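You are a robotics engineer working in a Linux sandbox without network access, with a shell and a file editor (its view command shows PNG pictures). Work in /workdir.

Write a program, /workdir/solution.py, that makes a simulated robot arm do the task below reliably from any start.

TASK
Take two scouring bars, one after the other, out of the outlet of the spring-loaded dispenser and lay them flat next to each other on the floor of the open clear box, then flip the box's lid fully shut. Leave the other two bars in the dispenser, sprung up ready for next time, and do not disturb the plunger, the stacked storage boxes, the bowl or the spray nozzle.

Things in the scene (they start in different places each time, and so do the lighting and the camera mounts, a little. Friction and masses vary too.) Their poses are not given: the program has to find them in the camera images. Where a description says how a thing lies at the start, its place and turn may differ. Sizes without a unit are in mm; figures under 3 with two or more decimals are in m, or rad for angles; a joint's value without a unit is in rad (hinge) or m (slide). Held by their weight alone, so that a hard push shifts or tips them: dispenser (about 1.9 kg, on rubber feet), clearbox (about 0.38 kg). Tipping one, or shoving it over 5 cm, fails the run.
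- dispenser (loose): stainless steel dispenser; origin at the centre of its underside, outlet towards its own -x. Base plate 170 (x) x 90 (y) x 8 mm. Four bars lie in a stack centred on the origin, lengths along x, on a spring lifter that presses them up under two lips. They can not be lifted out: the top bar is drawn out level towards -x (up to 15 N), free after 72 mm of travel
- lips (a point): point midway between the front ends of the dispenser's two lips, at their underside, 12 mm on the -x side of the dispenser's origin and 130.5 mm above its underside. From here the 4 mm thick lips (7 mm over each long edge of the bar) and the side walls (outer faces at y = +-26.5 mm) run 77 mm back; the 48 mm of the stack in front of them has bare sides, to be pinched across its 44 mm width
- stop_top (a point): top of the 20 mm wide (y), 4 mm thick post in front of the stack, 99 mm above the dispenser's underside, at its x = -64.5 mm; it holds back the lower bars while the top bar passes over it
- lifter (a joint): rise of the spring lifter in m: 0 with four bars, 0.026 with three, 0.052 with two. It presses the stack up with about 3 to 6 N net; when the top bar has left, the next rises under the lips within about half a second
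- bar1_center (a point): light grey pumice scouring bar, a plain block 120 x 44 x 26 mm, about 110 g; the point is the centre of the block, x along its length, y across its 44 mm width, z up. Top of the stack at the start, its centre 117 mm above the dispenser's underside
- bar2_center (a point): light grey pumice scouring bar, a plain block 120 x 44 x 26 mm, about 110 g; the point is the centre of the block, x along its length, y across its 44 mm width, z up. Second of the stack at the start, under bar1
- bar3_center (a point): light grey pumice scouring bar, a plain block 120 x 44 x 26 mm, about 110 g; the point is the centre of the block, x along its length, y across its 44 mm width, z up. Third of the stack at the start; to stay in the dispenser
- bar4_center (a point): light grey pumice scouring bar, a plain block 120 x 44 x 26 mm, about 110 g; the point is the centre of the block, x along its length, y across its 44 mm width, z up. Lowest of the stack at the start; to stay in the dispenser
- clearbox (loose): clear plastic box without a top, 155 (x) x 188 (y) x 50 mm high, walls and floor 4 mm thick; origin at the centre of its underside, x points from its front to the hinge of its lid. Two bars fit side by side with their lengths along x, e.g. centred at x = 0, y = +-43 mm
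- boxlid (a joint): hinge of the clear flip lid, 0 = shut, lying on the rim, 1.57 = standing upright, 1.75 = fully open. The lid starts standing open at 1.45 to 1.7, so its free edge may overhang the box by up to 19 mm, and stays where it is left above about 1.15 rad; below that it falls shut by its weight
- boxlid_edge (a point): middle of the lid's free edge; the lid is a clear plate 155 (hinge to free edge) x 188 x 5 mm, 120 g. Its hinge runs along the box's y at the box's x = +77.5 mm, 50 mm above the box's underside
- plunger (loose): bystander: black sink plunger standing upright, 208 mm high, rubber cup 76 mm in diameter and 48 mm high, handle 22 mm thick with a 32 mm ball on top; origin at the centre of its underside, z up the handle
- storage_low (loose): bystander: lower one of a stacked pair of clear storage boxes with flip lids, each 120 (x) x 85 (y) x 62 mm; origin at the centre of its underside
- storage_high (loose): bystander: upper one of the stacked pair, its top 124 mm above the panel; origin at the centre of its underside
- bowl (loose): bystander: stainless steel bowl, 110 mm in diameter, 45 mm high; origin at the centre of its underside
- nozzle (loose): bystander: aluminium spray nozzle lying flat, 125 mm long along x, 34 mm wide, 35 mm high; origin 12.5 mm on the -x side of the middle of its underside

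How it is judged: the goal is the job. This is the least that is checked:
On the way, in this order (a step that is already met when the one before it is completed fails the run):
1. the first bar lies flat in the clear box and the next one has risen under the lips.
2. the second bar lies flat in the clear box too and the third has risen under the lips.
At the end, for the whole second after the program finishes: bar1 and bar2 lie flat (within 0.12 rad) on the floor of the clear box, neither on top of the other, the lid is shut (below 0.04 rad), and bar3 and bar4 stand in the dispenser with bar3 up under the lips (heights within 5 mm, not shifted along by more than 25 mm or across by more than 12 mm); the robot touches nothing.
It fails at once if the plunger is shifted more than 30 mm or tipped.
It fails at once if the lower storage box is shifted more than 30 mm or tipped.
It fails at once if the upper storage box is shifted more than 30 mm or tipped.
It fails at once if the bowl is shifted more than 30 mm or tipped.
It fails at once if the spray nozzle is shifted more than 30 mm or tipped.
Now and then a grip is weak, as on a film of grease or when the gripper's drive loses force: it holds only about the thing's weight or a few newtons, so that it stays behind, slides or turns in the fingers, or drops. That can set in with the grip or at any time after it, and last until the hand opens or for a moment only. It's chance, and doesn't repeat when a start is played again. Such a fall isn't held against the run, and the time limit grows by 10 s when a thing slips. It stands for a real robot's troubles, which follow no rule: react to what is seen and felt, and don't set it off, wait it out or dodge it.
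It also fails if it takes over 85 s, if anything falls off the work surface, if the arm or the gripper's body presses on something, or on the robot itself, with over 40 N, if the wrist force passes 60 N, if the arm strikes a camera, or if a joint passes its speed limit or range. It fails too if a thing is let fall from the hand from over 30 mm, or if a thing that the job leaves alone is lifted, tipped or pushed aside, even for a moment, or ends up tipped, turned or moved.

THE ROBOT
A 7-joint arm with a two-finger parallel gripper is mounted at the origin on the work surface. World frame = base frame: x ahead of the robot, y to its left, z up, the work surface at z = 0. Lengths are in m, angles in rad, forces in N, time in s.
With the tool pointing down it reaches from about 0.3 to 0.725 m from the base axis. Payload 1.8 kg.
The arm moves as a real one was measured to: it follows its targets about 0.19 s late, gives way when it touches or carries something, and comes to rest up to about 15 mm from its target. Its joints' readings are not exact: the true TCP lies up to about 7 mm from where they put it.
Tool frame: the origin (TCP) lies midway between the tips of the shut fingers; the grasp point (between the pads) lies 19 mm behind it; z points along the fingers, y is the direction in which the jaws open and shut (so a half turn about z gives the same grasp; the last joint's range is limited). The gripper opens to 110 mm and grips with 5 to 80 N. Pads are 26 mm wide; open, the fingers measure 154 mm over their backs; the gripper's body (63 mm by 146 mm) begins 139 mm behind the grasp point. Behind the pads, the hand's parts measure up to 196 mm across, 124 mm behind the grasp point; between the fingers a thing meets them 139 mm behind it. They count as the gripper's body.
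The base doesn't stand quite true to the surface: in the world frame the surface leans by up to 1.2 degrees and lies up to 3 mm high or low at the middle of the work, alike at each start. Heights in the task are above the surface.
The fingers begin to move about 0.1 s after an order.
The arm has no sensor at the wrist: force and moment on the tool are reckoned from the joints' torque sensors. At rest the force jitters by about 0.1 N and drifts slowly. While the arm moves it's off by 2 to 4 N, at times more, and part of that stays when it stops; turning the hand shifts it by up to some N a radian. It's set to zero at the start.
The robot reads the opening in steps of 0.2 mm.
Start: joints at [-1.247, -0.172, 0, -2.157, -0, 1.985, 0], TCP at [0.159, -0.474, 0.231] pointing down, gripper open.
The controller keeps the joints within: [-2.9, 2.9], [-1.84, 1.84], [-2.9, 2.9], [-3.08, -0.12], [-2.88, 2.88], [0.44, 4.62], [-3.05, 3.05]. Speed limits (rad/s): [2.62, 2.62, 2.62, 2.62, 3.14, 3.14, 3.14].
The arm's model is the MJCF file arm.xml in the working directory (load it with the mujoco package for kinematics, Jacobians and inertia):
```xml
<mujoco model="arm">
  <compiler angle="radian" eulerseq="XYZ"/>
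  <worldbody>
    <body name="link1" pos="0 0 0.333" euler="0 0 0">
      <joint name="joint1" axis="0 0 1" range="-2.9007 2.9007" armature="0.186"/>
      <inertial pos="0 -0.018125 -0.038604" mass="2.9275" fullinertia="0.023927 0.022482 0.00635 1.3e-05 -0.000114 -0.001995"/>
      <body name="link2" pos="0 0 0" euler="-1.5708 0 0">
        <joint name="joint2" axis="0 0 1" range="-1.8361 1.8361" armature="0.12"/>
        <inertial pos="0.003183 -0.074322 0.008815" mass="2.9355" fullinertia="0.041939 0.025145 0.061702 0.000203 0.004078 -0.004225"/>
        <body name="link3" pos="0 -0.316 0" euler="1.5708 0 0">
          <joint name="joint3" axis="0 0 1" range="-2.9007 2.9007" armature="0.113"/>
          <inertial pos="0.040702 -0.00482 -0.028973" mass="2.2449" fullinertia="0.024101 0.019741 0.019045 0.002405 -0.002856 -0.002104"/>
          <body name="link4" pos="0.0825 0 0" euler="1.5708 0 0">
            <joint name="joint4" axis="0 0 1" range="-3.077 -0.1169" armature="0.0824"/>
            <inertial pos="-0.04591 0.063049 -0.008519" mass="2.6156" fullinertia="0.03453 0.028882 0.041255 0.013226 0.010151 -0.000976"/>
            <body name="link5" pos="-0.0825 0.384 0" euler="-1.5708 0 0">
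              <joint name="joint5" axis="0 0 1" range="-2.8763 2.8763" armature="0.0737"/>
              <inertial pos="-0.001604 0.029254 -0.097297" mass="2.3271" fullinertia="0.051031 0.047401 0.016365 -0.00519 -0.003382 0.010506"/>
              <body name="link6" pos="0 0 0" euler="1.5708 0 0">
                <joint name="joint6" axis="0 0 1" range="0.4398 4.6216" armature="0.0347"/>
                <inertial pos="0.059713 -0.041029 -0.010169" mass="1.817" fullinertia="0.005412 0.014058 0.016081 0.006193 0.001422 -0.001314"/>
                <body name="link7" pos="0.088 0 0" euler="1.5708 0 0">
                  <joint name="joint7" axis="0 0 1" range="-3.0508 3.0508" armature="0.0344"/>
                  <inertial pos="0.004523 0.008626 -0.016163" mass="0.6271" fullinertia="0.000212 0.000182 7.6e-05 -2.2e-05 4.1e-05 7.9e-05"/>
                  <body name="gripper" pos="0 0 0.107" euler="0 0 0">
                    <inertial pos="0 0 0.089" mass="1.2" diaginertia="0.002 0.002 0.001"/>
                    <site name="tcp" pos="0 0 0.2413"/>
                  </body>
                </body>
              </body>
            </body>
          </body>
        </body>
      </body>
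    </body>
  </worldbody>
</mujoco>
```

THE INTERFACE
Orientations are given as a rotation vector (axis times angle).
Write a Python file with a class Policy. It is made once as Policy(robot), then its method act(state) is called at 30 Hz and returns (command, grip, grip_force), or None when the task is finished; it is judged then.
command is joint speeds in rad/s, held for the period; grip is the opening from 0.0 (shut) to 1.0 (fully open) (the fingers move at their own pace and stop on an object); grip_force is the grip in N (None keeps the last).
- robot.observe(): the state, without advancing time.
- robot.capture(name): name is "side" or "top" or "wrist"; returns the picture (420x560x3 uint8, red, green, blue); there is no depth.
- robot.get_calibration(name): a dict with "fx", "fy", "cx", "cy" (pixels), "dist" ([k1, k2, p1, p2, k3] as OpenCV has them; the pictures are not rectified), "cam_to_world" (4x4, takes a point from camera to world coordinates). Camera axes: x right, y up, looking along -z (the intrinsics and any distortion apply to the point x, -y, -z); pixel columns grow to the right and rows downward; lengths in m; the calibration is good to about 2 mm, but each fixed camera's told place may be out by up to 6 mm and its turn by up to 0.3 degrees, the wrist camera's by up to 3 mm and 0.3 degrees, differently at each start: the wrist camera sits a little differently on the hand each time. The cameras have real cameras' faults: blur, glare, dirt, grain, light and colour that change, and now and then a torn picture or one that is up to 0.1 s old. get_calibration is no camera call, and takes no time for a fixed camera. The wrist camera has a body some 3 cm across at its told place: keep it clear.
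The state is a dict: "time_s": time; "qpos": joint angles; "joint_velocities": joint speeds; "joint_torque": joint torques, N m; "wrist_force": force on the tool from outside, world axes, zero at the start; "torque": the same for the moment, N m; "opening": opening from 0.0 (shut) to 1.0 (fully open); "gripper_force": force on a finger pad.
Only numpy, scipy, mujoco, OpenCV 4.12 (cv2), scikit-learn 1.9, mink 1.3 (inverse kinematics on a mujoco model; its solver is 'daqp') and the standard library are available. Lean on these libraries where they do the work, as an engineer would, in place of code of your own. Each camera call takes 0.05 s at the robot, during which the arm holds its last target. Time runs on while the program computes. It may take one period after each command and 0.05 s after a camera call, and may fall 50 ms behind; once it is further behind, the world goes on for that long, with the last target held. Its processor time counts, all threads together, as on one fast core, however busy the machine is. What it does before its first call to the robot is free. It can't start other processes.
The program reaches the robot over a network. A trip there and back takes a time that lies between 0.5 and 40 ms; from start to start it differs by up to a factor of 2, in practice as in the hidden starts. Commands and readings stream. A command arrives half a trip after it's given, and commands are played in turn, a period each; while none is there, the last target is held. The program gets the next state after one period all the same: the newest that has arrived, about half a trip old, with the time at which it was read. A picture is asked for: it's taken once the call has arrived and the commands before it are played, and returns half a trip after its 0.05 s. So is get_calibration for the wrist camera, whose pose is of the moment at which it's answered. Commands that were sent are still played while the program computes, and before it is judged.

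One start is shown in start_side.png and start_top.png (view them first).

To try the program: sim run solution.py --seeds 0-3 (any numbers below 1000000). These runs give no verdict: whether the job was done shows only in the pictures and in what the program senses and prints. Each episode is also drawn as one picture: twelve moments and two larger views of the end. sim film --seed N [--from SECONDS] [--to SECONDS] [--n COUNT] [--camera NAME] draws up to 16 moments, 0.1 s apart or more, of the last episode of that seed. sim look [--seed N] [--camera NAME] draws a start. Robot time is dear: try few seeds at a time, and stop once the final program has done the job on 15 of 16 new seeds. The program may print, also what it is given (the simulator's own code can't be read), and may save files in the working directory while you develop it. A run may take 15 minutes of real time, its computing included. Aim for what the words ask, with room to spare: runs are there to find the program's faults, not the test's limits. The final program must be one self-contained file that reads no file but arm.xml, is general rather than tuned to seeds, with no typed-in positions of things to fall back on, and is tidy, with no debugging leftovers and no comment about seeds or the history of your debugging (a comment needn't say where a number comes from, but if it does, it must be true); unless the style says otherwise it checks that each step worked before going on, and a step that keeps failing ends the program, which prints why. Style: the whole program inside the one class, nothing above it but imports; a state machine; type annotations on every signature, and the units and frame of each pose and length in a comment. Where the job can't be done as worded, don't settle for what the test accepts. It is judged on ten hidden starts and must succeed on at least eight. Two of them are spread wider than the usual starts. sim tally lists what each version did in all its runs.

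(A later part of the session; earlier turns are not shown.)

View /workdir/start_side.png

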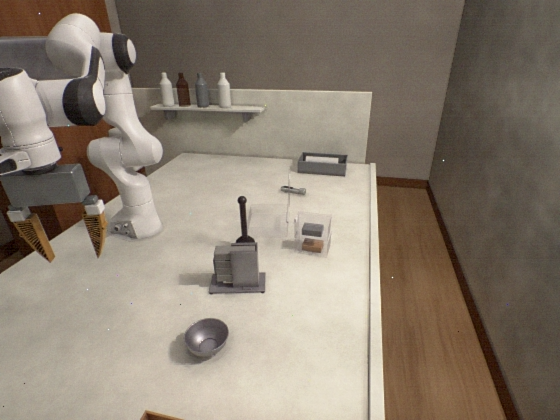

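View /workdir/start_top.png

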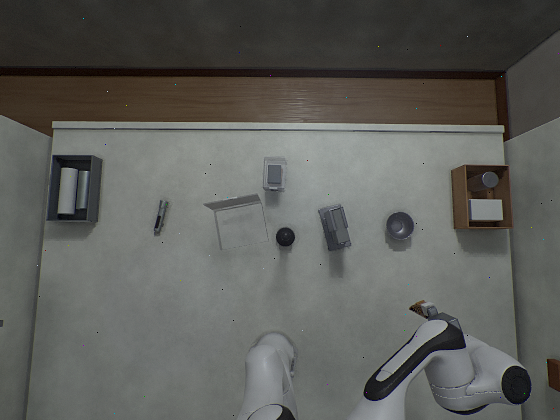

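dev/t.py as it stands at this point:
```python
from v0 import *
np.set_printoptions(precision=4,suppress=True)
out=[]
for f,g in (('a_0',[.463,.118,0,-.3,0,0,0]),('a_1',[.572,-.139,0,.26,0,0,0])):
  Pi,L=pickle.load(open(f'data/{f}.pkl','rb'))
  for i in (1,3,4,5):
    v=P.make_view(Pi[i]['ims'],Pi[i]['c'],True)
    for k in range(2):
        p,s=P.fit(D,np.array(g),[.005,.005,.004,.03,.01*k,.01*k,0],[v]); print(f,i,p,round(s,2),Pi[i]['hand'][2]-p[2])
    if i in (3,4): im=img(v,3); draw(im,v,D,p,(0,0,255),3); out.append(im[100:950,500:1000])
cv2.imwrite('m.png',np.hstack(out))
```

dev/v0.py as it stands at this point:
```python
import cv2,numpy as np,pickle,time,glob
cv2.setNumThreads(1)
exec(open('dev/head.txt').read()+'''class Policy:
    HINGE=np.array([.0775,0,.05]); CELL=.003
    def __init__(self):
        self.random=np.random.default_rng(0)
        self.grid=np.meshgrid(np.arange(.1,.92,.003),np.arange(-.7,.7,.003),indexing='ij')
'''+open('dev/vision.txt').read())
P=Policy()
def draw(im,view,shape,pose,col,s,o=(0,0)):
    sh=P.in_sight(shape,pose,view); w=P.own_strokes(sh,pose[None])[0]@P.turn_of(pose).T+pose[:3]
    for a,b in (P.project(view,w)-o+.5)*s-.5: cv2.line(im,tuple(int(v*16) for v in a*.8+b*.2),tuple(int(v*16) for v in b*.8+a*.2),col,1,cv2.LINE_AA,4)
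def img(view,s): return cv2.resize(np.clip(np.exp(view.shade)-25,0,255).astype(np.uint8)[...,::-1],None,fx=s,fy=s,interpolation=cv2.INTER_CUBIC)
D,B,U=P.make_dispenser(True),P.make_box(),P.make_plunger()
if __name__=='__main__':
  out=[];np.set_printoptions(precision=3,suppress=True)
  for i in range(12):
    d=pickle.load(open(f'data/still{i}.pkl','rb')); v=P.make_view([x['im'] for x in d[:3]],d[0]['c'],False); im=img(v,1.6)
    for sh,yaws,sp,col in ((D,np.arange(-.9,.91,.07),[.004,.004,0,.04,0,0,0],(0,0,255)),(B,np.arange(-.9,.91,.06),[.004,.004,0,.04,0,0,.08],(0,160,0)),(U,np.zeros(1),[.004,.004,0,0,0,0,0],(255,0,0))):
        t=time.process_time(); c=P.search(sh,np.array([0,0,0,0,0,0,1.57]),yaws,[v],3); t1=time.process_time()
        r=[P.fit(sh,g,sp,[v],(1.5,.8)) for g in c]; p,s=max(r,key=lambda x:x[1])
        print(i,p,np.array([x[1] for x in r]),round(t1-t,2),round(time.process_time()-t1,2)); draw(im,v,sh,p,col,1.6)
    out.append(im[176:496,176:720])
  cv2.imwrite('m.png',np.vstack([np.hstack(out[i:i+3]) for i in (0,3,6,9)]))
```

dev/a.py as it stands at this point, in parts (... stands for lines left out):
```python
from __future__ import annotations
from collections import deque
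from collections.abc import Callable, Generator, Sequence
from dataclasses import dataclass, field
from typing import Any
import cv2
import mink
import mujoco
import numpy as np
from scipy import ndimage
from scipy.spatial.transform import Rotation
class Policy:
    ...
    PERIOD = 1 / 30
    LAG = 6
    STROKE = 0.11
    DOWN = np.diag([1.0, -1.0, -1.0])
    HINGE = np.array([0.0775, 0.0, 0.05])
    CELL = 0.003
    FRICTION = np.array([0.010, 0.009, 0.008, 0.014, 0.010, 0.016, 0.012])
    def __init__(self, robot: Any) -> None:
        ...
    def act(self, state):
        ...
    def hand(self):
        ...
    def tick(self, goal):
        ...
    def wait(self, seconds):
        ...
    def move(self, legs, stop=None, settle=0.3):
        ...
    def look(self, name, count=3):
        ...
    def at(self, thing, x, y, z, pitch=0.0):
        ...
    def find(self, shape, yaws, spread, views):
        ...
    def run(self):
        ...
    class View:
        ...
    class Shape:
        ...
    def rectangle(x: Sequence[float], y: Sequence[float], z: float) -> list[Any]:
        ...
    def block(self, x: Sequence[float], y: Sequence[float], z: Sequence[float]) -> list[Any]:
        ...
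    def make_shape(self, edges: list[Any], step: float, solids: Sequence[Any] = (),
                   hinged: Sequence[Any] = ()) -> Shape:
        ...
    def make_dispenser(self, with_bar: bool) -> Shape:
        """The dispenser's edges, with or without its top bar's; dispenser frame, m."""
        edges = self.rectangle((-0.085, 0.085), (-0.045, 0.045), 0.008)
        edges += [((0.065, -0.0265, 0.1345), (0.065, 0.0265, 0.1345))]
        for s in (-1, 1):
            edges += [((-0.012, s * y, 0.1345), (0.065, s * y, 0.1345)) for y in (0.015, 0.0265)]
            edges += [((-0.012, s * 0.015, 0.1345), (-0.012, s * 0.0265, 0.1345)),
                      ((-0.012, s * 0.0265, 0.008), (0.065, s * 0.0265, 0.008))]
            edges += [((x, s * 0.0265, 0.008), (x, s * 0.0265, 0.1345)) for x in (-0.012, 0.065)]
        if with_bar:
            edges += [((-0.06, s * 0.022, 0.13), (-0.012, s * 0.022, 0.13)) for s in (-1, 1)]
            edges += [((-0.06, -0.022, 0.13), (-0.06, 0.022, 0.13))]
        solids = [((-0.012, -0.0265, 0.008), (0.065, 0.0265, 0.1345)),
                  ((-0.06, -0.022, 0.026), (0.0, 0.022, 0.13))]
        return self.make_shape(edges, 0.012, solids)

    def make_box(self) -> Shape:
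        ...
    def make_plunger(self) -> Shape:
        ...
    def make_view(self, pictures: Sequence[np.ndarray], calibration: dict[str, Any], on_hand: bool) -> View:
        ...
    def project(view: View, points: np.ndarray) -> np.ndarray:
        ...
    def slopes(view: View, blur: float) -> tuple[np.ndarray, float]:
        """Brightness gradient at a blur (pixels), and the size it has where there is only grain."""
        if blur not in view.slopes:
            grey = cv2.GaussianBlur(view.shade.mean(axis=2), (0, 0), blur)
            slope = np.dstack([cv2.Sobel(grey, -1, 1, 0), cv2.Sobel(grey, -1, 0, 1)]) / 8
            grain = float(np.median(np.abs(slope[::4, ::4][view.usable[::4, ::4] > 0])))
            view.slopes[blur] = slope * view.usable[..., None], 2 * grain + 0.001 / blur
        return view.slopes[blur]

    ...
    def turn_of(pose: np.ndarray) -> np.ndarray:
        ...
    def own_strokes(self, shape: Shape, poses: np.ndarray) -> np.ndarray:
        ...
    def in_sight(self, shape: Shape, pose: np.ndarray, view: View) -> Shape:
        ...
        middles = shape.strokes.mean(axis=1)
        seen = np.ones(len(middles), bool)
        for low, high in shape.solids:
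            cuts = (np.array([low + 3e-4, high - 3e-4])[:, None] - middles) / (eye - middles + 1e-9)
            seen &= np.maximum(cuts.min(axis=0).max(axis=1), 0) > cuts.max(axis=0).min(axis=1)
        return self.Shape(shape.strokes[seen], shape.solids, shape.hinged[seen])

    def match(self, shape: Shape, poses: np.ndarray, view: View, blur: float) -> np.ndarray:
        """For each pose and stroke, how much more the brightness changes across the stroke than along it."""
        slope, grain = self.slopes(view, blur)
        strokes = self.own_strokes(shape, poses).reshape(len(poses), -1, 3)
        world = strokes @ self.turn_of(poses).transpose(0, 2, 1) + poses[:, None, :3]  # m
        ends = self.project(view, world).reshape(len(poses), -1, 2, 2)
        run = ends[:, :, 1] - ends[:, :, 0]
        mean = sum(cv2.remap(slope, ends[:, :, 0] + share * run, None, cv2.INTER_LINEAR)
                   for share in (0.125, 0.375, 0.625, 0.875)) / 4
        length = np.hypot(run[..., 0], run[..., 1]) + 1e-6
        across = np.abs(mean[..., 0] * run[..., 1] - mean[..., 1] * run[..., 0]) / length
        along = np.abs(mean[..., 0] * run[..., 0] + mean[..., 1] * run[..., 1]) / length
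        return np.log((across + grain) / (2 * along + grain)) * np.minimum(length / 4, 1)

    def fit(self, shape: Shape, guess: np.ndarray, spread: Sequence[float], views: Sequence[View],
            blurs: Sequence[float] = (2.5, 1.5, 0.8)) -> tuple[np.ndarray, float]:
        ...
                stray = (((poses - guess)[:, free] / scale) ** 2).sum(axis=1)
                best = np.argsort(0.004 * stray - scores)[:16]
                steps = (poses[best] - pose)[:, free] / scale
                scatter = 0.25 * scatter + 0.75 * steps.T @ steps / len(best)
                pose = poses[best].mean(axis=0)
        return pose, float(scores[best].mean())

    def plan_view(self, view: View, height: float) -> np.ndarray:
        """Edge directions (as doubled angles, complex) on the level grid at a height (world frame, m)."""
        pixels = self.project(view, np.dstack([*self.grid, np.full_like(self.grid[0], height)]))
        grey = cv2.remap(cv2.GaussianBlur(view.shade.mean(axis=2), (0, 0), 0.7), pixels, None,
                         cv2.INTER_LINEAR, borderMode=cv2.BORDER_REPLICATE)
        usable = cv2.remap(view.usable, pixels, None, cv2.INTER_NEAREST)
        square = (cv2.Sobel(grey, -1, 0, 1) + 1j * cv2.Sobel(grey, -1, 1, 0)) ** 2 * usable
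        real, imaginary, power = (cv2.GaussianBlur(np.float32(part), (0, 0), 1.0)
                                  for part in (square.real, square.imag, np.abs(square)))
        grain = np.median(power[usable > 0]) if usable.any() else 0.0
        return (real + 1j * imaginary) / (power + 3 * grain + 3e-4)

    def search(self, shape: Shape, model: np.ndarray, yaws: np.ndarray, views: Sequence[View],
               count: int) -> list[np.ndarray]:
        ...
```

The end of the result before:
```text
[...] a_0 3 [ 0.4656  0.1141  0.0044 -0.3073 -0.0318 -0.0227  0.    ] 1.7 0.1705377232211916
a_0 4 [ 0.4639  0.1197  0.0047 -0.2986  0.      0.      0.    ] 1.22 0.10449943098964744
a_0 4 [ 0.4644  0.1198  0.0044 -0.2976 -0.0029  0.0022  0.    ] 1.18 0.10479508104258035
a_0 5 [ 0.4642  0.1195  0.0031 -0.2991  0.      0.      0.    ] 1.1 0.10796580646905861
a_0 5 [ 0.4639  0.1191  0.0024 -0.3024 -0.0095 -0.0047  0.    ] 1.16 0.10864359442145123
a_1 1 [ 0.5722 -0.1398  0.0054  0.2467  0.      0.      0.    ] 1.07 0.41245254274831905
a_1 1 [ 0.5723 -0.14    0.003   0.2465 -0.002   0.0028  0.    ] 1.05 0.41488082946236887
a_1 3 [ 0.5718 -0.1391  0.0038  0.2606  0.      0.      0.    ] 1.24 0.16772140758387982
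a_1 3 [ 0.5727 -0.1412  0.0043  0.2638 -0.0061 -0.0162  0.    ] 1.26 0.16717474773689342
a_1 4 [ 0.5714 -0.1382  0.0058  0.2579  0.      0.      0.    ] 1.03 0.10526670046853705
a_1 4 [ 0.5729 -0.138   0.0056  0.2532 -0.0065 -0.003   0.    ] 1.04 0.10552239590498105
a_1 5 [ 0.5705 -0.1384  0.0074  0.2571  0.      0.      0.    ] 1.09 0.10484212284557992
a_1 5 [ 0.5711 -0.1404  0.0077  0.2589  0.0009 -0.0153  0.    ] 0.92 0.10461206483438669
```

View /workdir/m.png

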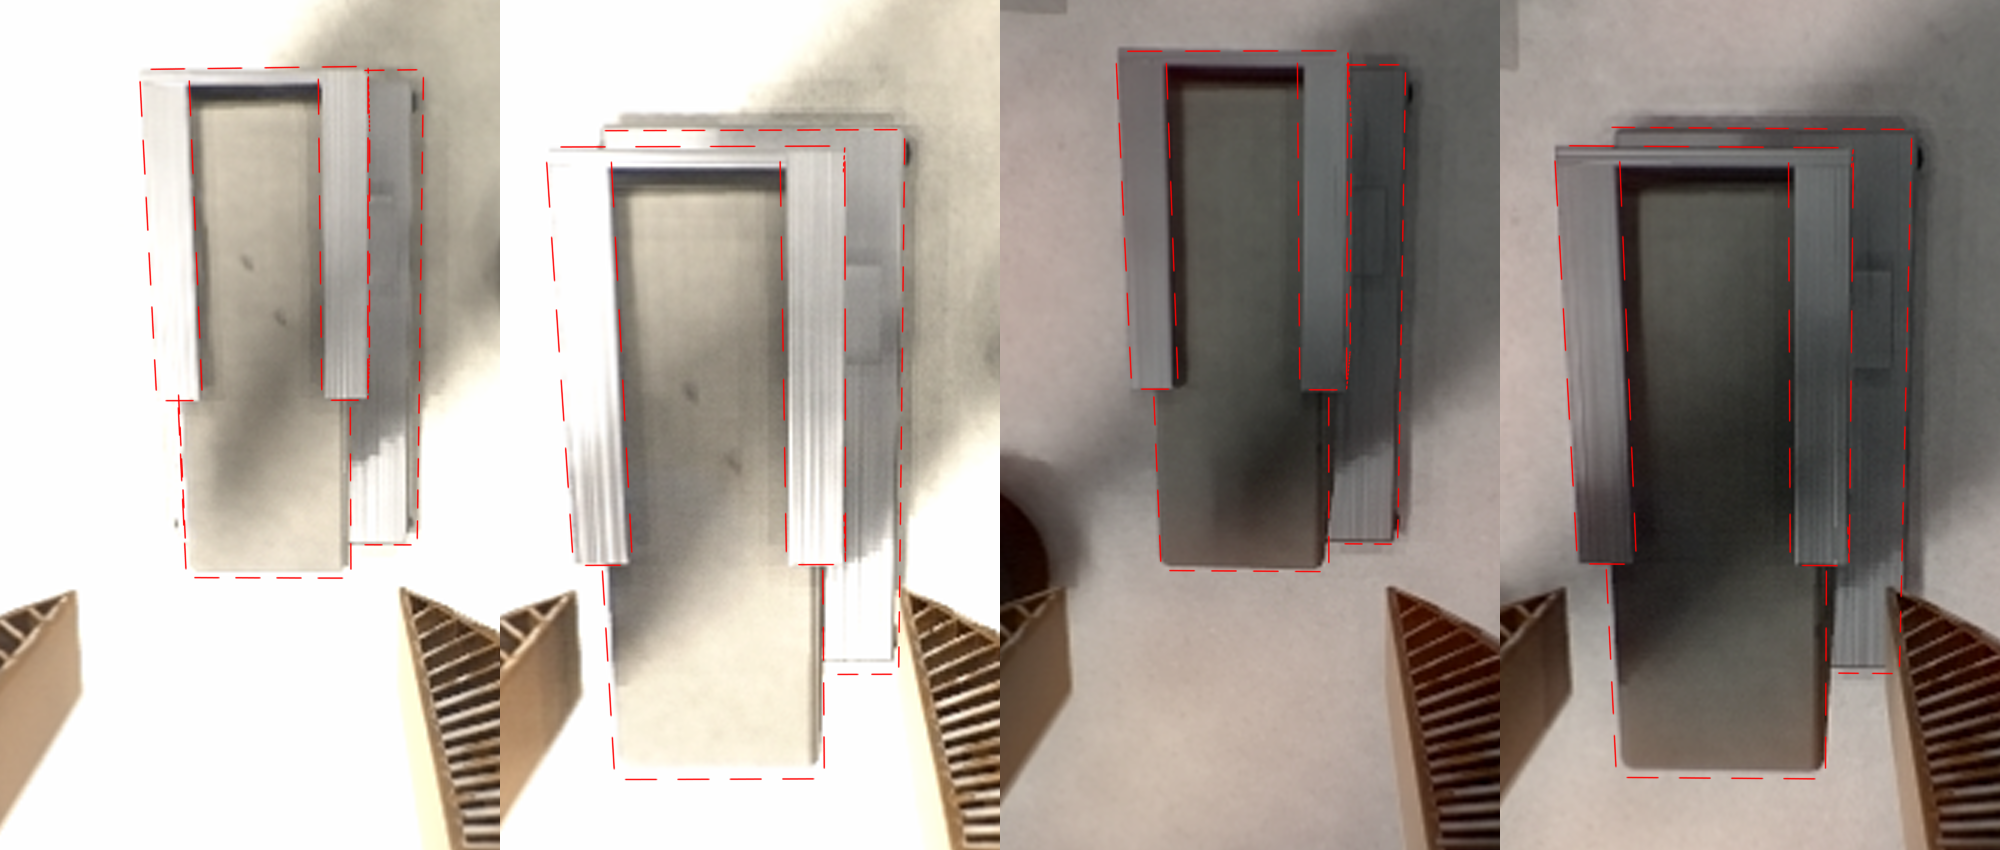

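```bash
cd /workdir; cat > dev/armsim.py <<'E'
import numpy as np,pickle,mujoco
from scipy.optimize import least_squares
from multiprocessing import Pool
np.set_printoptions(precision=3,suppress=True,linewidth=170)
class Arm:
    def __init__(s,x,q):
        s.m=m=mujoco.MjModel.from_xml_path('arm.xml');s.d=mujoco.MjData(m);m.opt.timestep=1/180;m.opt.gravity[:]=0
        m.opt.integrator=mujoco.mjtIntegrator.mjINT_IMPLICITFAST
        m.dof_frictionloss[:]=np.abs(x[:7]);m.dof_solref[:]=(.012,1);m.dof_solimp[:,:2]=(.999,.9999)
        s.b=x[7:14];s.delay=x[14];s.kx=np.repeat([400*x[15],15*x[16]],3);s.dx=np.repeat([37*x[17],2],3)
        s.kq=np.array([40,30,50,25,35,25,10.]);m.dof_damping[:]=np.array([4,6,5,5,3,2,1.])*x[18:25]
        s.d.qpos[:]=q;s.J=np.zeros((6,7));s.ext=np.zeros(7)
    def step(s,tg):
        m,d,J=s.m,s.d,s.J
        mujoco.mj_step1(m,d);mujoco.mj_jacBody(m,d,J[:3],J[3:],8);e=tg-d.qpos
        d.qfrc_applied[:]=s.kq*e+J.T@(s.kx*(J@e)-s.dx*(J@d.qvel))+s.b+d.qfrc_bias+s.ext
        mujoco.mj_step2(m,d)
def load(f,T):
    P,L=pickle.load(open(f'data/{f}.pkl','rb'));L=[s for s in L if s['time_s']<T]
    return [np.array([s[k] for s in L]) for k in('time_s','target','qpos')]
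def res(x):
    R=[]
    for t,T,Q in DATA:
        a=Arm(x,Q[0]);ts=np.arange(0,t[-1]+.01,1/180)
        tt=np.c_[t[1:]-1/30+1e-4,t[1:]].ravel();TT=np.repeat(T,2,axis=0)[:-1];TT=np.vstack([T[:1],TT])[:len(tt)]
        o=np.maximum.accumulate(tt)
        tg=np.array([np.interp(ts-a.delay,o,TT[:,j]) for j in range(7)]).T;q=[]
        for g in tg: q.append(a.d.qpos.copy());a.step(g)
        q=np.array(q);R.append(np.array([np.interp(t,ts,q[:,j]) for j in range(7)]).T-Q)
    return np.vstack(R)
if __name__=='__main__':
    DATA=[load('a_0',11),load('a_1',10.4)]
    x=np.r_[.5,1,.6,1,.4,.5,.3,np.zeros(7),.09,1,1,1,np.ones(7)]
    print(res(x).std(0)*1e3)
    with Pool(4) as p:
      for it in range(10):
        h=np.full(len(x),.03);h[14]=.004
        r=p.map(res,[x]+list(x+np.diag(h)));J=np.array([(a-r[0]).ravel() for a in r[1:]]).T
        x=x-h*np.linalg.solve(J.T@J+1e-4*np.eye(len(x)),J.T@r[0].ravel())*.8
    print(np.sqrt((r[0]**2).mean(0))*1e3,x);np.save('dev/arm.npy',x)
E
time OMP_NUM_THREADS=1 python dev/armsim.py
```

```text
[13.042  8.162  6.471  8.451  0.043  7.589 11.917]
[1.823 2.495 1.862 2.564 0.207 1.538 1.688] [ 0.692  0.883  0.65   0.939  0.509  0.646  0.424 -0.095  0.581  0.192 -0.042 -0.101  0.168  0.026  0.096  1.028  0.989  0.999  1.404  1.3    1.023  1.17   1.002  1.191
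  1.24 ]

real	0m19.240s
user	1m2.519s
sys	0m0.470s
```

```bash
cd /workdir; python - <<'E'
s=open('dev/vision.txt').read()
a=s.index('    def match(');b=s.index('    def plan_view')
s=s[:a]+'''    def drawn(self, shape: Shape, poses: np.ndarray, view: View) -> np.ndarray:
        """Pixels of both ends of each stroke, for each pose."""
        strokes = self.own_strokes(shape, poses).reshape(len(poses), -1, 3)
        world = strokes @ self.turn_of(poses).transpose(0, 2, 1) + poses[:, None, :3]  # m
        return self.project(view, world).reshape(len(poses), -1, 2, 2)

    def match(self, shape: Shape, poses: np.ndarray, view: View, blur: float) -> np.ndarray:
        """For each pose and stroke, how much more the brightness changes across the stroke than along it."""
        slope, grain = self.slopes(view, blur)
        ends = self.drawn(shape, poses, view)
        run = ends[:, :, 1] - ends[:, :, 0]
        mean = sum(cv2.remap(slope, ends[:, :, 0] + share * run, None, cv2.INTER_LINEAR)
                   for share in (0.125, 0.375, 0.625, 0.875)) / 4
        length = np.hypot(run[..., 0], run[..., 1]) + 1e-6
        across = np.abs(mean[..., 0] * run[..., 1] - mean[..., 1] * run[..., 0]) / length
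        along = np.abs(mean[..., 0] * run[..., 0] + mean[..., 1] * run[..., 1]) / length
        return np.log((across + grain) / (2 * along + grain)) * np.minimum(length / 4, 1)

    def fit(self, shape: Shape, guess: np.ndarray, spread: Sequence[float], view: View,
            stages: Sequence[tuple[float, float]] = FINE) -> tuple[np.ndarray, float]:
        """The pose near `guess` whose edges match the view best, and its mean match.

        `spread` says how far off each entry of the guess may be (m, rad). Each stage tries random poses
        round the best so far, scattered so that they shift the strokes by the stage's number of pixels.
        """
        axes = np.diag(spread)[np.flatnonzero(spread)]
        seen = self.in_sight(shape, guess, view)
        ends = self.drawn(seen, np.vstack([guess, guess + axes]), view)
        normals = (ends[0, :, 1] - ends[0, :, 0])[:, ::-1] * (1, -1)
        normals /= np.linalg.norm(normals, axis=1, keepdims=True) + 1e-6
        shifts = ((ends[1:] - ends[0]).mean(axis=2) * normals).sum(axis=2)  # pixels per spread
        kept = np.zeros((1, len(axes)))
        for pixels, blur in stages:
            scatter = np.linalg.inv(shifts @ shifts.T / len(normals) / pixels ** 2 + 0.7 * np.eye(len(axes)))
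            steps = self.random.multivariate_normal(np.zeros(len(axes)), scatter, 300)
            tried = np.vstack([kept, kept.mean(axis=0), kept[self.random.integers(len(kept), size=300)] + steps])
            scores = self.match(seen, guess + tried @ axes, view, blur).mean(axis=1)
            best = np.argsort(0.005 * (tried ** 2).sum(axis=1) - scores)[:10]
            kept = tried[best]
        return guess + kept[:3].mean(axis=0) @ axes, float(scores[best[0]])

'''+s[b:]
open('dev/vision.txt','w').write(s)
s=open('dev/v0.py').read().replace("CELL=.003","CELL=.003; FINE=((6,2.5),(3,2.5),(2,1.5),(1.2,1.5),(.8,1.5),(.6,.8),(.4,.8),(.3,.8),(.2,.8),(.12,.8))")
open('dev/v0.py','w').write(s)
E
cat > dev/t.py <<'E'
from v0 import *
np.set_printoptions(precision=4,suppress=True)
out=[]
for f,g in (('a_0',[.463,.118,0,-.3,0,0,0]),('a_1',[.572,-.139,0,.26,0,0,0])):
  Pi,L=pickle.load(open(f'data/{f}.pkl','rb'))
  for i in (1,3,4):
    v=P.make_view(Pi[i]['ims'],Pi[i]['c'],True)
    for k in range(3):
        t=time.time();p,s=P.fit(D,np.array(g)+np.r_[np.random.randn(2)*.003,0,0,0,0,0],[.005,.005,.004,.03,.015,.015,0],v); print(f,i,p,round(s,2),round(Pi[i]['hand'][2]-(p[:3]+P.turn_of(p)@[-.036,0,0])[2],4),round(time.time()-t,2))
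    if i in (3,4): im=img(v,3); draw(im,v,D,p,(0,0,255),3); out.append(im[100:950,500:1000])
cv2.imwrite('m.png',np.hstack(out))
for f,g in (('a_0',[.58,-.27,0,.11,0,0,1.57]),('a_1',[.447,.124,0,-.07,0,0,1.57])):
  Pi,L=pickle.load(open(f'data/{f}.pkl','rb'))
  for i in (1,2):
    v=P.make_view(Pi[i]['ims'],Pi[i]['c'],True)
    for k in range(3):
        t=time.time();p,s=P.fit(B,np.array(g)+np.r_[np.random.randn(2)*.003,0,0,0,0,0],[.005,.005,.004,.03,.015,.015,.08],v); print(f,i,p,round(s,2),round(time.time()-t,2))
E
OMP_NUM_THREADS=1 python dev/t.py
```

View /workdir/m.png

```text
a_0 1 [ 0.4672  0.1183  0.0014 -0.2998  0.0001  0.0016  0.    ] 1.22 0.4164 0.22
a_0 1 [ 0.4677  0.1175  0.004  -0.2997 -0.0039 -0.0002  0.    ] 1.23 0.414 0.15
a_0 1 [ 0.4676  0.1179  0.0022 -0.3003 -0.0036 -0.0015  0.    ] 1.23 0.4158 0.15
a_0 3 [ 0.4644  0.1135  0.0037 -0.3102 -0.0246 -0.0314  0.    ] 1.87 0.1722 0.14
a_0 3 [ 0.4649  0.1134  0.0037 -0.3109 -0.0285 -0.0306  0.    ] 1.92 0.1723 0.1
a_0 3 [ 0.4659  0.1132  0.0035 -0.3093 -0.0364 -0.0283  0.    ] 1.9 0.1727 0.12
a_0 4 [ 0.4681  0.1156  0.0065 -0.308  -0.0235 -0.0196  0.    ] 1.34 0.1036 0.15
a_0 4 [ 0.4645  0.1199  0.0031 -0.3046 -0.0265  0.0009  0.    ] 1.38 0.107 0.13
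a_0 4 [ 0.4589  0.1184  0.0069 -0.3013  0.0077 -0.0181  0.    ] 1.22 0.1021 0.11
a_1 1 [ 0.5719 -0.1396  0.0058  0.2475  0.004   0.0023  0.    ] 1.07 0.4119 0.19
a_1 1 [ 0.5724 -0.1404 -0.0005  0.2483 -0.0041 -0.0027  0.    ] 1.06 0.4185 0.14
a_1 1 [ 0.5718 -0.1396  0.0054  0.2463  0.0064  0.0027  0.    ] 1.07 0.4122 0.14
a_1 3 [ 0.5723 -0.1391  0.004   0.2533 -0.0066 -0.0032  0.    ] 1.29 0.1678 0.18
a_1 3 [ 0.5724 -0.139   0.0041  0.2534 -0.0104 -0.0031  0.    ] 1.29 0.1678 0.13
a_1 3 [ 0.5726 -0.1413  0.0038  0.2623 -0.0046 -0.0178  0.    ] 1.36 0.1678 0.11
a_1 4 [ 0.5729 -0.1382  0.0053  0.2526 -0.0117 -0.0064  0.    ] 1.07 0.1062 0.15
a_1 4 [ 0.5775 -0.1429  0.0053  0.2545 -0.0362 -0.0468  0.    ] 1.15 0.1071 0.1
a_1 4 [ 0.5781 -0.1431  0.0047  0.2553 -0.0393 -0.0514  0.    ] 1.18 0.1079 0.1
a_0 1 [ 0.5822 -0.2692  0.0085  0.1167 -0.0057 -0.0138  1.5294] 1.42 0.31
a_0 1 [ 0.5823 -0.2693  0.0065  0.1178 -0.0044 -0.014   1.5259] 1.41 0.25
a_0 1 [ 0.5821 -0.2698  0.008   0.1115  0.0035 -0.0191  1.5173] 1.42 0.27
a_0 2 [ 0.5747 -0.2725  0.0008  0.1107 -0.0026 -0.011   1.5419] 1.25 0.39
a_0 2 [ 0.5761 -0.2731  0.0058  0.1124 -0.0278 -0.0109  1.5631] 1.3 0.26
a_0 2 [ 0.5756 -0.2722  0.0038  0.1099 -0.0092 -0.0239  1.5082] 1.2 0.25
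a_1 1 [ 0.4475  0.1234 -0.001  -0.078  -0.0054 -0.0044  1.6095] 1.24 0.29
a_1 1 [ 0.4475  0.123  -0.0002 -0.0791 -0.0082 -0.0083  1.6127] 1.25 0.26
a_1 1 [ 0.4464  0.124  -0.0034 -0.0719 -0.0003 -0.0037  1.6098] 1.24 0.24
a_1 2 [ 0.4464  0.1254 -0.0004 -0.0738 -0.007  -0.0034  1.6121] 1.22 0.3
a_1 2 [ 0.4465  0.1252  0.0001 -0.0722 -0.0101 -0.0023  1.6146] 1.22 0.24
a_1 2 [ 0.4464  0.1259 -0.0005 -0.0783 -0.0061 -0.0114  1.6108] 1.22 0.24
```

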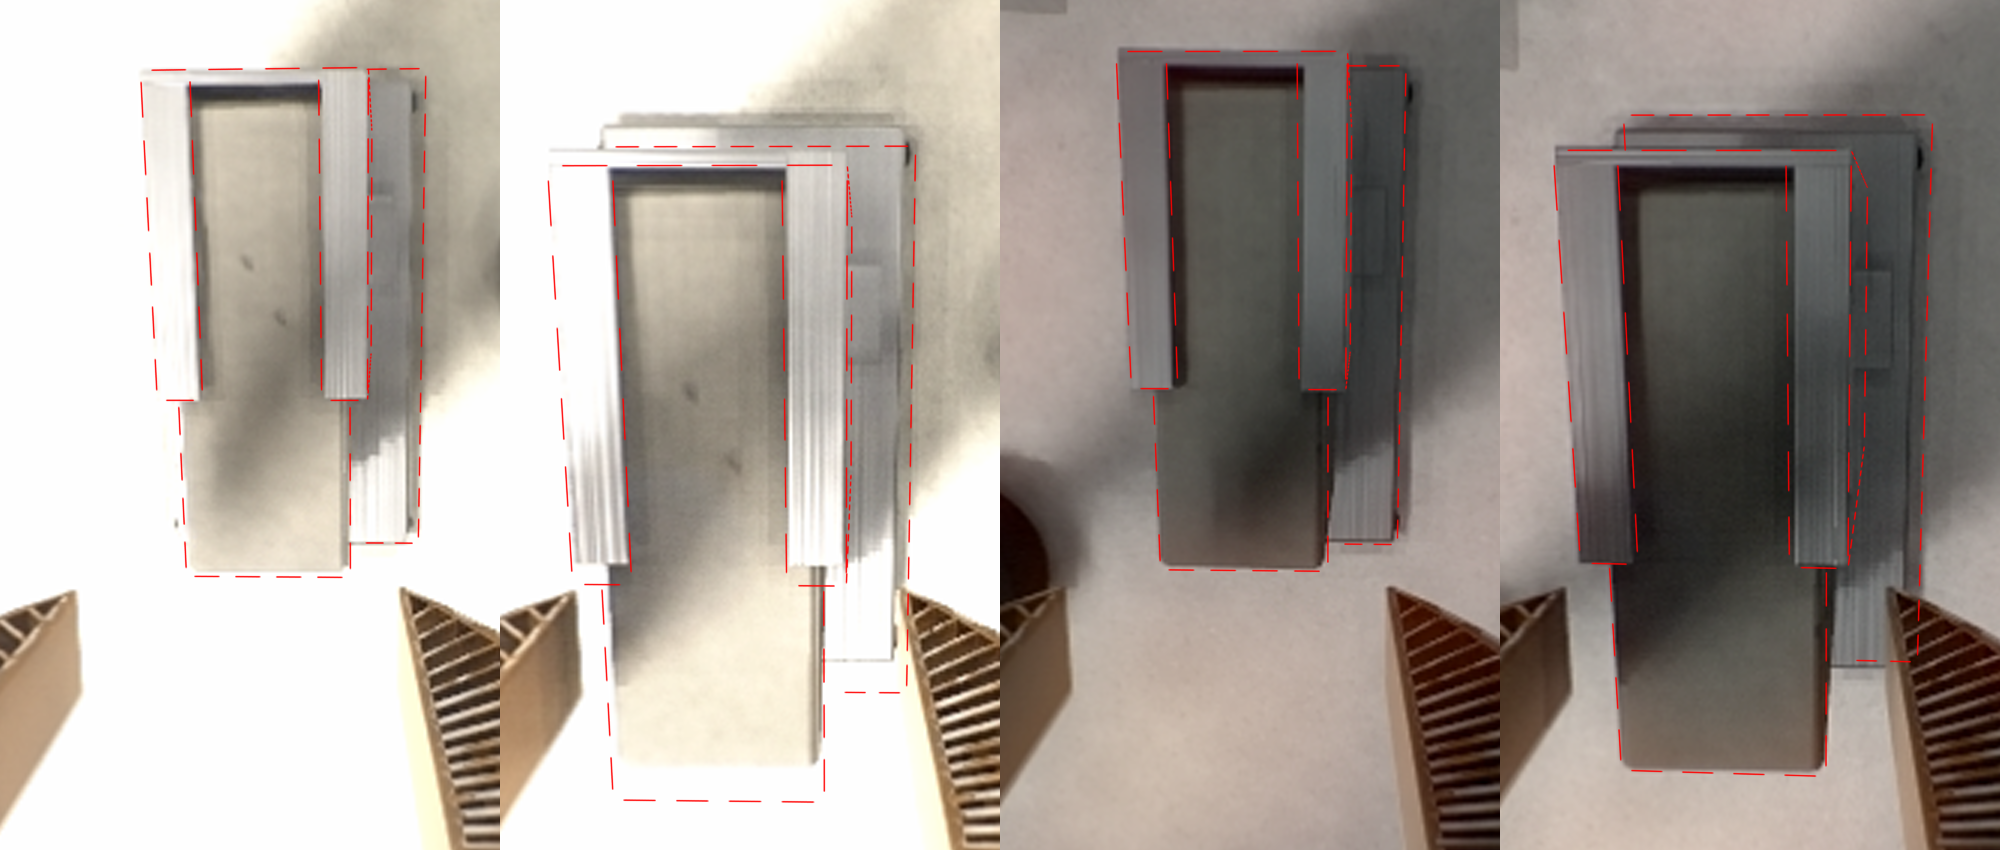

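```bash
cd /workdir; cat > dev/t.py <<'E'
from v0 import *
np.set_printoptions(precision=1,suppress=True,linewidth=200)
from scipy.signal import find_peaks
def prof(v,p,axis,z,rng,other):
    u=np.arange(*rng,.0001);w=np.linspace(*other,12);U,W=np.meshgrid(u,w)
    pts=np.dstack([U,W,U*0+z] if axis==0 else [W,U,U*0+z])@P.turn_of(p).T+p[:3]
    g=cv2.remap(v.shade.mean(2),P.project(v,pts),None,cv2.INTER_CUBIC).mean(0)
    d=ndimage.gaussian_filter1d(g,3,order=1)*1000;k=find_peaks(abs(d),height=2)[0];k=np.sort(k[np.argsort(-abs(d[k]))[:6]])
    return ' '.join(f'{u[i]*1e3:.1f}({d[i]:.0f})' for i in k)
for f,g in (('a_0',[.464,.119,0.002,-.3,0,0,0]),('a_1',[.5718,-.1387,0.003,.256,0,0,0])):
  Pi,L=pickle.load(open(f'data/{f}.pkl','rb'));g=np.array(g)
  for i in (3,4):
    v=P.make_view(Pi[i]['ims'],Pi[i]['c'],True);print(f,i,Pi[i]['hand']*1e3)
    for y in ((.017,.024),(-.021,-.017),(-.008,.008)): print(' lipx',prof(v,g,0,.1345,(-.02,.075),y))
    for x in ((-.008,.01),(.04,.058)): print(' lipy',prof(v,g,1,.1345,(-.032,.032),x))
    print(' barx',prof(v,g,0,.13,(-.07,-.05),(-.015,.015)));print(' bary',prof(v,g,1,.13,(-.03,.03),(-.055,-.04)))
    print(' plx',prof(v,g,0,.008,(-.1,-.07),(-.042,-.032)),'|',prof(v,g,0,.008,(.07,.1),(-.04,-.03)));print(' ply',prof(v,g,1,.008,(-.055,-.035),(-.04,.06)))
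E
OMP_NUM_THREADS=1 python dev/t.py
```

```text
a_0 3 [ 406.8  142.8  174.9 -315.7  -14.3   14. ]
 lipx -13.3(12) 60.9(2) 62.2(3) 63.5(-8) 64.7(11)
 lipx -17.0(-6) -13.0(23) -11.9(-3) 60.0(6) 63.8(-17) 72.0(4)
 lipx 56.1(-29) 57.4(-46) 59.3(8) 60.8(81) 63.0(-8) 64.2(16)
 lipy -27.4(25) -17.0(-39) -13.3(10) 10.9(-12) 11.8(-11) 14.9(59)
 lipy -27.8(31) -17.2(-28) -13.3(8) 11.6(-21) 14.6(47) 25.4(5)
 barx -59.6(-14) -58.5(2)
 bary -27.3(-4) -22.5(-31) -20.2(20) 20.0(10) 22.6(-6) 23.6(5)
 plx -99.5(2) -82.8(-18) -81.3(17) | 84.2(-2) 89.5(7)
 ply -50.3(-10) -46.1(5) -44.4(4) -41.8(-2)
a_0 4 [ 427.8  128.3  109.2 -300.4   -0.5    0.2]
 lipx -17.4(-4) -14.3(-4) -12.7(29) -11.5(-4) 64.1(-16) 65.0(9)
 lipx -13.1(37) 64.1(-14) 68.1(-13) 69.5(-8) 70.7(20) 71.6(9)
 lipx 57.2(-36) 58.5(-35) 61.4(101) 63.7(-19) 68.1(-26) 70.6(27)
 lipy -25.4(68) -15.0(-51) 17.1(60) 19.7(25) 20.9(-21) 27.4(22)
 lipy -25.8(20) -15.3(-43) -11.2(10) 13.3(-24) 15.5(-8) 16.8(67)
 barx -58.3(-3)
 bary -21.1(-52) -20.3(5) -19.8(-12) -18.8(26) 22.0(8) 29.1(-12)
 plx -81.4(-14) -80.1(12) | 85.0(3) 86.0(-14) 87.0(4) 88.1(-5) 90.2(16) 91.8(4)
 ply -49.5(-5) -47.5(-12) -43.7(-8) -42.3(11) -40.0(-3) -38.7(-2)
a_1 3 [ 509.9 -158.3  171.5  268.5    4.2    2.6]
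 lipx -16.7(-3) -13.8(-4) -12.7(31) 62.6(-3) 63.7(5) 65.3(26)
 lipx -17.7(-8) -13.0(46) 63.8(-9) 65.1(16) 68.3(3) 69.8(4)
 lipx 56.7(-36) 58.1(-49) 59.6(23) 61.3(75) 64.9(26)
 lipy -27.6(21) -25.9(17) -16.0(-23) 12.1(-38) 15.9(82) 26.8(11)
 lipy -27.6(8) -26.3(30) -16.5(-35) 11.7(-28) 15.7(59) 26.5(24)
 barx -61.4(3) -60.0(-42) -57.7(-3) -55.9(-2) -50.6(-2)
 bary -28.8(-5) -22.9(-46) -21.3(-6) -19.9(24) 6.6(6) 21.3(29)
 plx -89.0(-9) -84.2(-34) -82.8(27) -81.4(-3) | 83.8(-12) 85.4(10) 89.2(10) 97.6(2)
 ply -52.2(-10) -47.7(-13) -46.0(11) -42.3(-2) -38.1(-2)
a_1 4 [ 536.8 -147.5  111.1  261.    -0.8   -0.4]
 lipx -16.2(-8) 62.5(11) 63.4(-14) 64.2(24) 65.0(-27) 65.9(35)
 lipx -12.1(39) 65.3(-34) 67.8(-16) 68.7(20) 71.0(23) 72.0(10)
 lipx 57.9(-35) 59.5(-48) 62.2(95) 65.1(-38) 68.0(-32) 70.9(36)
 lipy -24.9(42) -22.6(-18) -15.8(21) -15.0(-72) 17.1(53) 27.6(50)
 lipy -25.2(49) -15.3(-47) -11.4(9) 13.2(-47) 17.0(88) 27.9(27)
 barx -58.9(-36)
 bary -22.8(2) -21.4(-91) -19.3(28) -18.8(27) 20.4(3) 22.3(41)
 plx -89.2(-2) -87.2(-5) -83.0(-26) -81.6(16) -80.4(-2) | 85.1(-12) 86.2(6) 90.1(18) 91.9(4) 93.3(-2) 99.2(4)
 ply -52.2(-6) -50.4(-12) -46.6(-19) -45.2(19) -40.7(-6) -39.5(3)
```

```bash
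cd /workdir; cat > dev/ctl.py <<'E'
import sys;sys.path.insert(0,'dev')
from armsim import *
from a import *
import a as A
X=np.load('dev/arm.npy')
class C(A.Policy):
    KQ=np.array([40,30,50,25,35,25,10.]);KX=np.repeat([400.,15],3);DQ=np.array([5.6,7.8,5.1,5.8,3,2.4,1.2]);DX=np.repeat([37.,2],3)
    FR=np.array([.69,.88,.65,.94,.5,.65,.42])
    def tick(self, goal):
        self.goal = goal
        turn = mink.SO3.from_matrix(self.turn_of(goal) @ self.DOWN)
        self.reach.set_target(mink.SE3.from_rotation_and_translation(turn, goal[:3]))
        for _ in range(2):
            speed = mink.solve_ik(self.planned, [self.reach, self.posture], 1.0, "daqp", 1e-5, limits=self.limits)
            self.planned.integrate_inplace(speed, 1.0)
        h=self.history; h.append(self.planned.q)
        speed=(h[-1]-h[-3])/2/self.PERIOD; acc=(h[-1]-2*h[-2]+h[-3])/self.PERIOD**2
        m,d=self.planned.model,self.planned.data
        J=np.zeros((6,7));mujoco.mj_jacBody(m,d,J[:3],J[3:],8);mujoco.mj_crb(m,d);Ma=np.zeros(7);mujoco.mj_mulM(m,d,Ma,acc)
        K=np.diag(self.KQ)+J.T*self.KX@J;D=np.diag(self.DQ)+J.T*self.DX@J
        error=(h[-self.lag]+h[-self.lag-1])/2-self.state['qpos']
        self.push=getattr(self,'push',np.zeros(7))
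        self.push+=np.clip(np.abs(speed)/self.vs,0,.5)*(np.sign(speed)*self.FR*self.fs-self.push)
        self.trim+=self.PERIOD*self.ki*K@np.clip(error,-.01,.01)/(1+np.abs(speed).max()/.3)
        wanted=h[-2]+np.linalg.solve(K,D@speed+Ma+self.push+self.trim)+self.kp*error
        command = np.clip((wanted - self.target) / self.PERIOD, -1.8, 1.8)
        self.target = self.target + command * self.PERIOD
        return command,1,1
    def run(s):
        d=np.array([.57,-.14,0,.26,0,0,0]);b=np.array([.446,.125,0,-.07,0,0,0]);s.rest=[];s.dr=[]
        for k,legs in enumerate(([(np.array([0.45, 0, 0.42, 0, 0, 0]), 0.35)],[(s.at(b,-.045,0,.26),.3)],[(s.at(d,-.065,0,.26),.3),(s.at(d,-.065,0,.175),.2)],[(s.at(d,-.036,0,.15),.1),(s.at(d,-.036,0,.11),.07)],[(s.at(d,-.118,0,.11),.05)],[(s.at(d,-.118,0,.25),.2),(s.at(b,-.07,0,.25),.3),(s.at(b,-.07,0,.11),.2),(s.at(b,-.038,0,.075),.1)],[(s.at(b,-.038,0,.01),.05)])):
            s.k=k
            yield from s.move(legs,settle=.5); s.rest.append(s.hand()-s.goal)
def trial(kw):
    p=C(None);p.__dict__.update(kw);q=np.array([-1.247,-.172,0,-2.157,0,1.985,0]);x=X.copy();x[:7]*=kw.get('tf',1);arm=Arm(x,q);buf=[q.copy()]*int(kw.get('dl',17));E=[];G=[]
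    while True:
        o=p.act(dict(qpos=arm.d.qpos.copy()))
        if o is None:break
        G.append(p.goal);E.append((p.k,*(p.hand()-G[max(len(G)-p.lag,0)])))
        for i in range(6): q=q+o[0]/180;buf.append(q);arm.step(buf.pop(0))
    E=np.array(E);r=np.abs(p.rest)
    return f"{kw} rest {r[:,:3].max()*1e3:.1f} {r[:,:3].mean()*1e3:.1f} ang {r[:,3:].max()*1e3:.1f} draw {np.abs(E[E[:,0]==4,1:]).max(0).round(4)*1e3} all {np.abs(E[:,1:4]).max()*1e3:.1f}"
if __name__=='__main__':
    T=[dict(lag=lag,kp=kp,ki=ki,fs=fs,vs=.03) for lag in (5,6) for kp in (0,.4) for ki in (1,2.5) for fs in (.8,1)]
    T+=[dict(lag=5,kp=.4,ki=2,fs=.9,vs=.03,tf=tf,dl=dl) for tf in (.75,1.25) for dl in (14,22)]
    with Pool(4) as p: print('\n'.join(p.map(trial,T)))
E
OMP_NUM_THREADS=1 python dev/ctl.py
```

```text
{'lag': 5, 'kp': 0, 'ki': 1, 'fs': 0.8, 'vs': 0.03} rest 0.8 0.2 ang 3.0 draw [2.2 1.5 1.1 5.1 1.  0.7] all 9.8
{'lag': 5, 'kp': 0, 'ki': 1, 'fs': 1, 'vs': 0.03} rest 1.3 0.3 ang 1.6 draw [1.4 1.2 0.6 1.  0.5 0.3] all 8.2
{'lag': 5, 'kp': 0, 'ki': 2.5, 'fs': 0.8, 'vs': 0.03} rest 1.1 0.2 ang 1.2 draw [1.7 1.3 0.9 5.8 0.8 0.4] all 9.7
{'lag': 5, 'kp': 0, 'ki': 2.5, 'fs': 1, 'vs': 0.03} rest 1.2 0.4 ang 4.1 draw [1.2 2.6 0.8 5.9 0.5 0.2] all 8.1
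{'lag': 5, 'kp': 0.4, 'ki': 1, 'fs': 0.8, 'vs': 0.03} rest 1.0 0.2 ang 2.1 draw [2.1 1.2 1.  3.8 1.  0.7] all 9.1
{'lag': 5, 'kp': 0.4, 'ki': 1, 'fs': 1, 'vs': 0.03} rest 1.2 0.2 ang 1.3 draw [1.5 1.1 0.6 1.1 0.5 0.4] all 7.7
{'lag': 5, 'kp': 0.4, 'ki': 2.5, 'fs': 0.8, 'vs': 0.03} rest 0.8 0.1 ang 0.8 draw [1.9 1.  1.  5.1 1.  0.5] all 9.0
{'lag': 5, 'kp': 0.4, 'ki': 2.5, 'fs': 1, 'vs': 0.03} rest 1.1 0.3 ang 2.3 draw [1.4 1.4 0.4 2.7 0.5 0.2] all 7.6
{'lag': 6, 'kp': 0, 'ki': 1, 'fs': 0.8, 'vs': 0.03} rest 2.1 0.8 ang 8.3 draw [1.2 1.1 1.1 5.1 1.1 0.7] all 4.3
{'lag': 6, 'kp': 0, 'ki': 1, 'fs': 1, 'vs': 0.03} rest 1.9 0.7 ang 5.1 draw [0.9 0.9 1.  1.  0.5 0.4] all 4.8
{'lag': 6, 'kp': 0, 'ki': 2.5, 'fs': 0.8, 'vs': 0.03} rest 2.1 0.6 ang 7.3 draw [1.3 1.1 1.3 5.5 1.  0.6] all 5.3
{'lag': 6, 'kp': 0, 'ki': 2.5, 'fs': 1, 'vs': 0.03} rest 2.1 0.6 ang 4.3 draw [1.3 0.9 0.5 1.9 0.6 0.3] all 5.2
{'lag': 6, 'kp': 0.4, 'ki': 1, 'fs': 0.8, 'vs': 0.03} rest 0.9 0.4 ang 4.3 draw [1.1 1.  0.5 4.  1.  0.6] all 3.5
{'lag': 6, 'kp': 0.4, 'ki': 1, 'fs': 1, 'vs': 0.03} rest 1.2 0.4 ang 1.4 draw [0.8 1.  0.8 1.2 0.5 0.3] all 3.5
{'lag': 6, 'kp': 0.4, 'ki': 2.5, 'fs': 0.8, 'vs': 0.03} rest 1.0 0.2 ang 3.0 draw [1.2 0.7 0.7 4.7 0.8 0.4] all 5.2
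{'lag': 6, 'kp': 0.4, 'ki': 2.5, 'fs': 1, 'vs': 0.03} rest 0.6 0.2 ang 1.6 draw [1.2 0.7 0.7 1.5 0.5 0.3] all 5.3
{'lag': 5, 'kp': 0.4, 'ki': 2, 'fs': 0.9, 'vs': 0.03, 'tf': 0.75, 'dl': 14} rest 0.9 0.3 ang 2.1 draw [0.5 1.7 1.1 4.3 0.7 0.5] all 3.8
{'lag': 5, 'kp': 0.4, 'ki': 2, 'fs': 0.9, 'vs': 0.03, 'tf': 0.75, 'dl': 22} rest 3.1 1.2 ang 11.1 draw [2.1 3.  1.3 9.6 0.5 0.5] all 13.8
{'lag': 5, 'kp': 0.4, 'ki': 2, 'fs': 0.9, 'vs': 0.03, 'tf': 1.25, 'dl': 14} rest 0.7 0.2 ang 4.0 draw [1.9 1.6 1.5 7.4 1.3 0.8] all 5.8
{'lag': 5, 'kp': 0.4, 'ki': 2, 'fs': 0.9, 'vs': 0.03, 'tf': 1.25, 'dl': 22} rest 3.9 0.8 ang 4.0 draw [3.5 1.  1.1 8.4 1.7 0.8] all 17.5
```

```bash
cd /workdir; python - <<'E'
s=open('dev/vision.txt').read()
a=s.index('        edges = self.rectangle((-0.085');b=s.index('        solids = [((-0.012')
s=s[:a]+'''        edges = [((x, -y, 0.1345), (x, y, 0.1345)) for x, y in ((0.0612, 0.016), (0.0652, 0.0265))]
        for s in (-1, 1):
            edges += [((-0.0125, s * y, 0.1345), (0.0612, s * y, 0.1345)) for y in (0.016, 0.0265)]
            edges += [((-0.0125, s * 0.016, 0.1345), (-0.0125, s * 0.0265, 0.1345))] * 3
        if with_bar:
            edges += [((-0.058, s * 0.0217, 0.13), (-0.014, s * 0.0217, 0.13)) for s in (-1, 1)]
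            edges += [((-0.0593, -0.02, 0.13), (-0.0593, 0.02, 0.13))]
            edges += self.rectangle((-0.084, 0.084), (-0.0445, 0.0445), 0.008)
            for s in (-1, 1):
                edges += [((-0.012, s * 0.0265, 0.008), (0.065, s * 0.0265, 0.008))]
                edges += [((x, s * 0.0265, 0.008), (x, s * 0.0265, 0.1345)) for x in (-0.012, 0.065)]
'''+s[b:]
s=s.replace('''            grey = cv2.GaussianBlur(view.shade.mean(axis=2), (0, 0), blur)
''','''            grey = view.shade.mean(axis=2)
            grey = cv2.GaussianBlur(grey, (0, 0), blur) - cv2.GaussianBlur(grey, (0, 0), 2.5 * blur)
''')
open('dev/vision.txt','w').write(s)
E
cat > dev/t.py <<'E'
from v0 import *
np.set_printoptions(precision=4,suppress=True)
out=[];T=P.make_dispenser(False)
for f,g in (('a_0',[.463,.118,0,-.3,0,0,0]),('a_1',[.572,-.139,0,.26,0,0,0])):
  Pi,L=pickle.load(open(f'data/{f}.pkl','rb'))
  for i in (3,4):
    v=P.make_view(Pi[i]['ims'],Pi[i]['c'],True)
    for k in range(3):
        t=time.time();p,s=P.fit(D,np.array(g)+np.r_[np.random.randn(2)*.003,0,0,0,0,0],[.005,.005,.004,.03,0,0,0],v)
        q,s2=P.fit(T,p,[.002,.002,.003,.015,0,0,0],v,P.FINE[3:]); print(f,i,p[:4],round(s,2),q[:4],round(s2,2))
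    if i in (3,4): im=img(v,3); draw(im,v,D,q,(0,0,255),3); out.append(im[100:950,500:1000])
cv2.imwrite('m.png',np.hstack(out))
for f,g in (('a_0',[.58,-.27,0,.11,0,0,1.57]),('a_1',[.447,.124,0,-.07,0,0,1.57])):
  Pi,L=pickle.load(open(f'data/{f}.pkl','rb'))
  for i in (2,):
    v=P.make_view(Pi[i]['ims'],Pi[i]['c'],True)
    for k in range(4):
        t=time.time();p,s=P.fit(B,np.array(g)+np.r_[np.random.randn(2)*.003,0,0,0,0,0],[.005,.005,.004,.03,.008,.008,.08],v); print(f,i,p,round(s,2),round(time.time()-t,2))
E
OMP_NUM_THREADS=1 python dev/t.py
```

```text
a_0 3 [ 0.4624  0.1187 -0.0029 -0.3081] 1.96 [ 0.463   0.1181  0.005  -0.3058] 2.44
a_0 3 [ 0.4624  0.1187 -0.0027 -0.3076] 1.97 [ 0.463   0.1181  0.0049 -0.3056] 2.46
a_0 3 [ 0.4633  0.1181 -0.0006 -0.3047] 1.92 [ 0.4631  0.1182  0.0048 -0.3087] 2.46
a_0 4 [ 0.4639  0.12    0.003  -0.3029] 1.53 [ 0.4639  0.12    0.0029 -0.3027] 2.35
a_0 4 [ 0.4639  0.12    0.0027 -0.3047] 1.54 [ 0.4639  0.12    0.0026 -0.3021] 2.36
a_0 4 [ 0.4639  0.12    0.0029 -0.3027] 1.52 [ 0.4639  0.12    0.0025 -0.3019] 2.4
a_1 3 [ 0.5717 -0.1393  0.0046  0.2612] 1.44 [ 0.5714 -0.1391  0.0054  0.2506] 2.1
a_1 3 [ 0.5716 -0.1394  0.0045  0.2611] 1.46 [ 0.5714 -0.139   0.0054  0.2504] 2.09
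a_1 3 [ 0.5717 -0.1393  0.0044  0.2606] 1.44 [ 0.5713 -0.139   0.0053  0.2499] 2.1
a_1 4 [ 0.5723 -0.1377  0.0041  0.256 ] 1.17 [ 0.5722 -0.1374  0.0036  0.2537] 1.8
a_1 4 [ 0.5724 -0.138   0.0044  0.2628] 1.29 [ 0.5723 -0.1374  0.0039  0.2556] 1.82
a_1 4 [ 0.5724 -0.138   0.0046  0.2632] 1.29 [ 0.5722 -0.1372  0.0035  0.2506] 1.81
a_0 2 [ 0.5752 -0.2727  0.0012  0.1135  0.0069 -0.0026  1.525 ] 1.17 0.29
a_0 2 [ 0.5753 -0.2728  0.0012  0.1152  0.0021 -0.0038  1.5303] 1.16 0.24
a_0 2 [ 0.5755 -0.273   0.0006  0.1154  0.0035 -0.0038  1.5279] 1.18 0.24
a_0 2 [ 0.5753 -0.273   0.0007  0.1176  0.0036 -0.0024  1.5291] 1.18 0.24
a_1 2 [ 0.4463  0.1247 -0.0006 -0.0739 -0.0095 -0.0083  1.6154] 1.23 0.3
a_1 2 [ 0.4464  0.1247 -0.0004 -0.073  -0.0116 -0.0092  1.6174] 1.24 0.25
a_1 2 [ 0.4463  0.1247 -0.0004 -0.0722 -0.0125 -0.0065  1.6189] 1.23 0.25
a_1 2 [ 0.4461  0.1245 -0.0005 -0.0738 -0.0077 -0.0109  1.6137] 1.24 0.24
```

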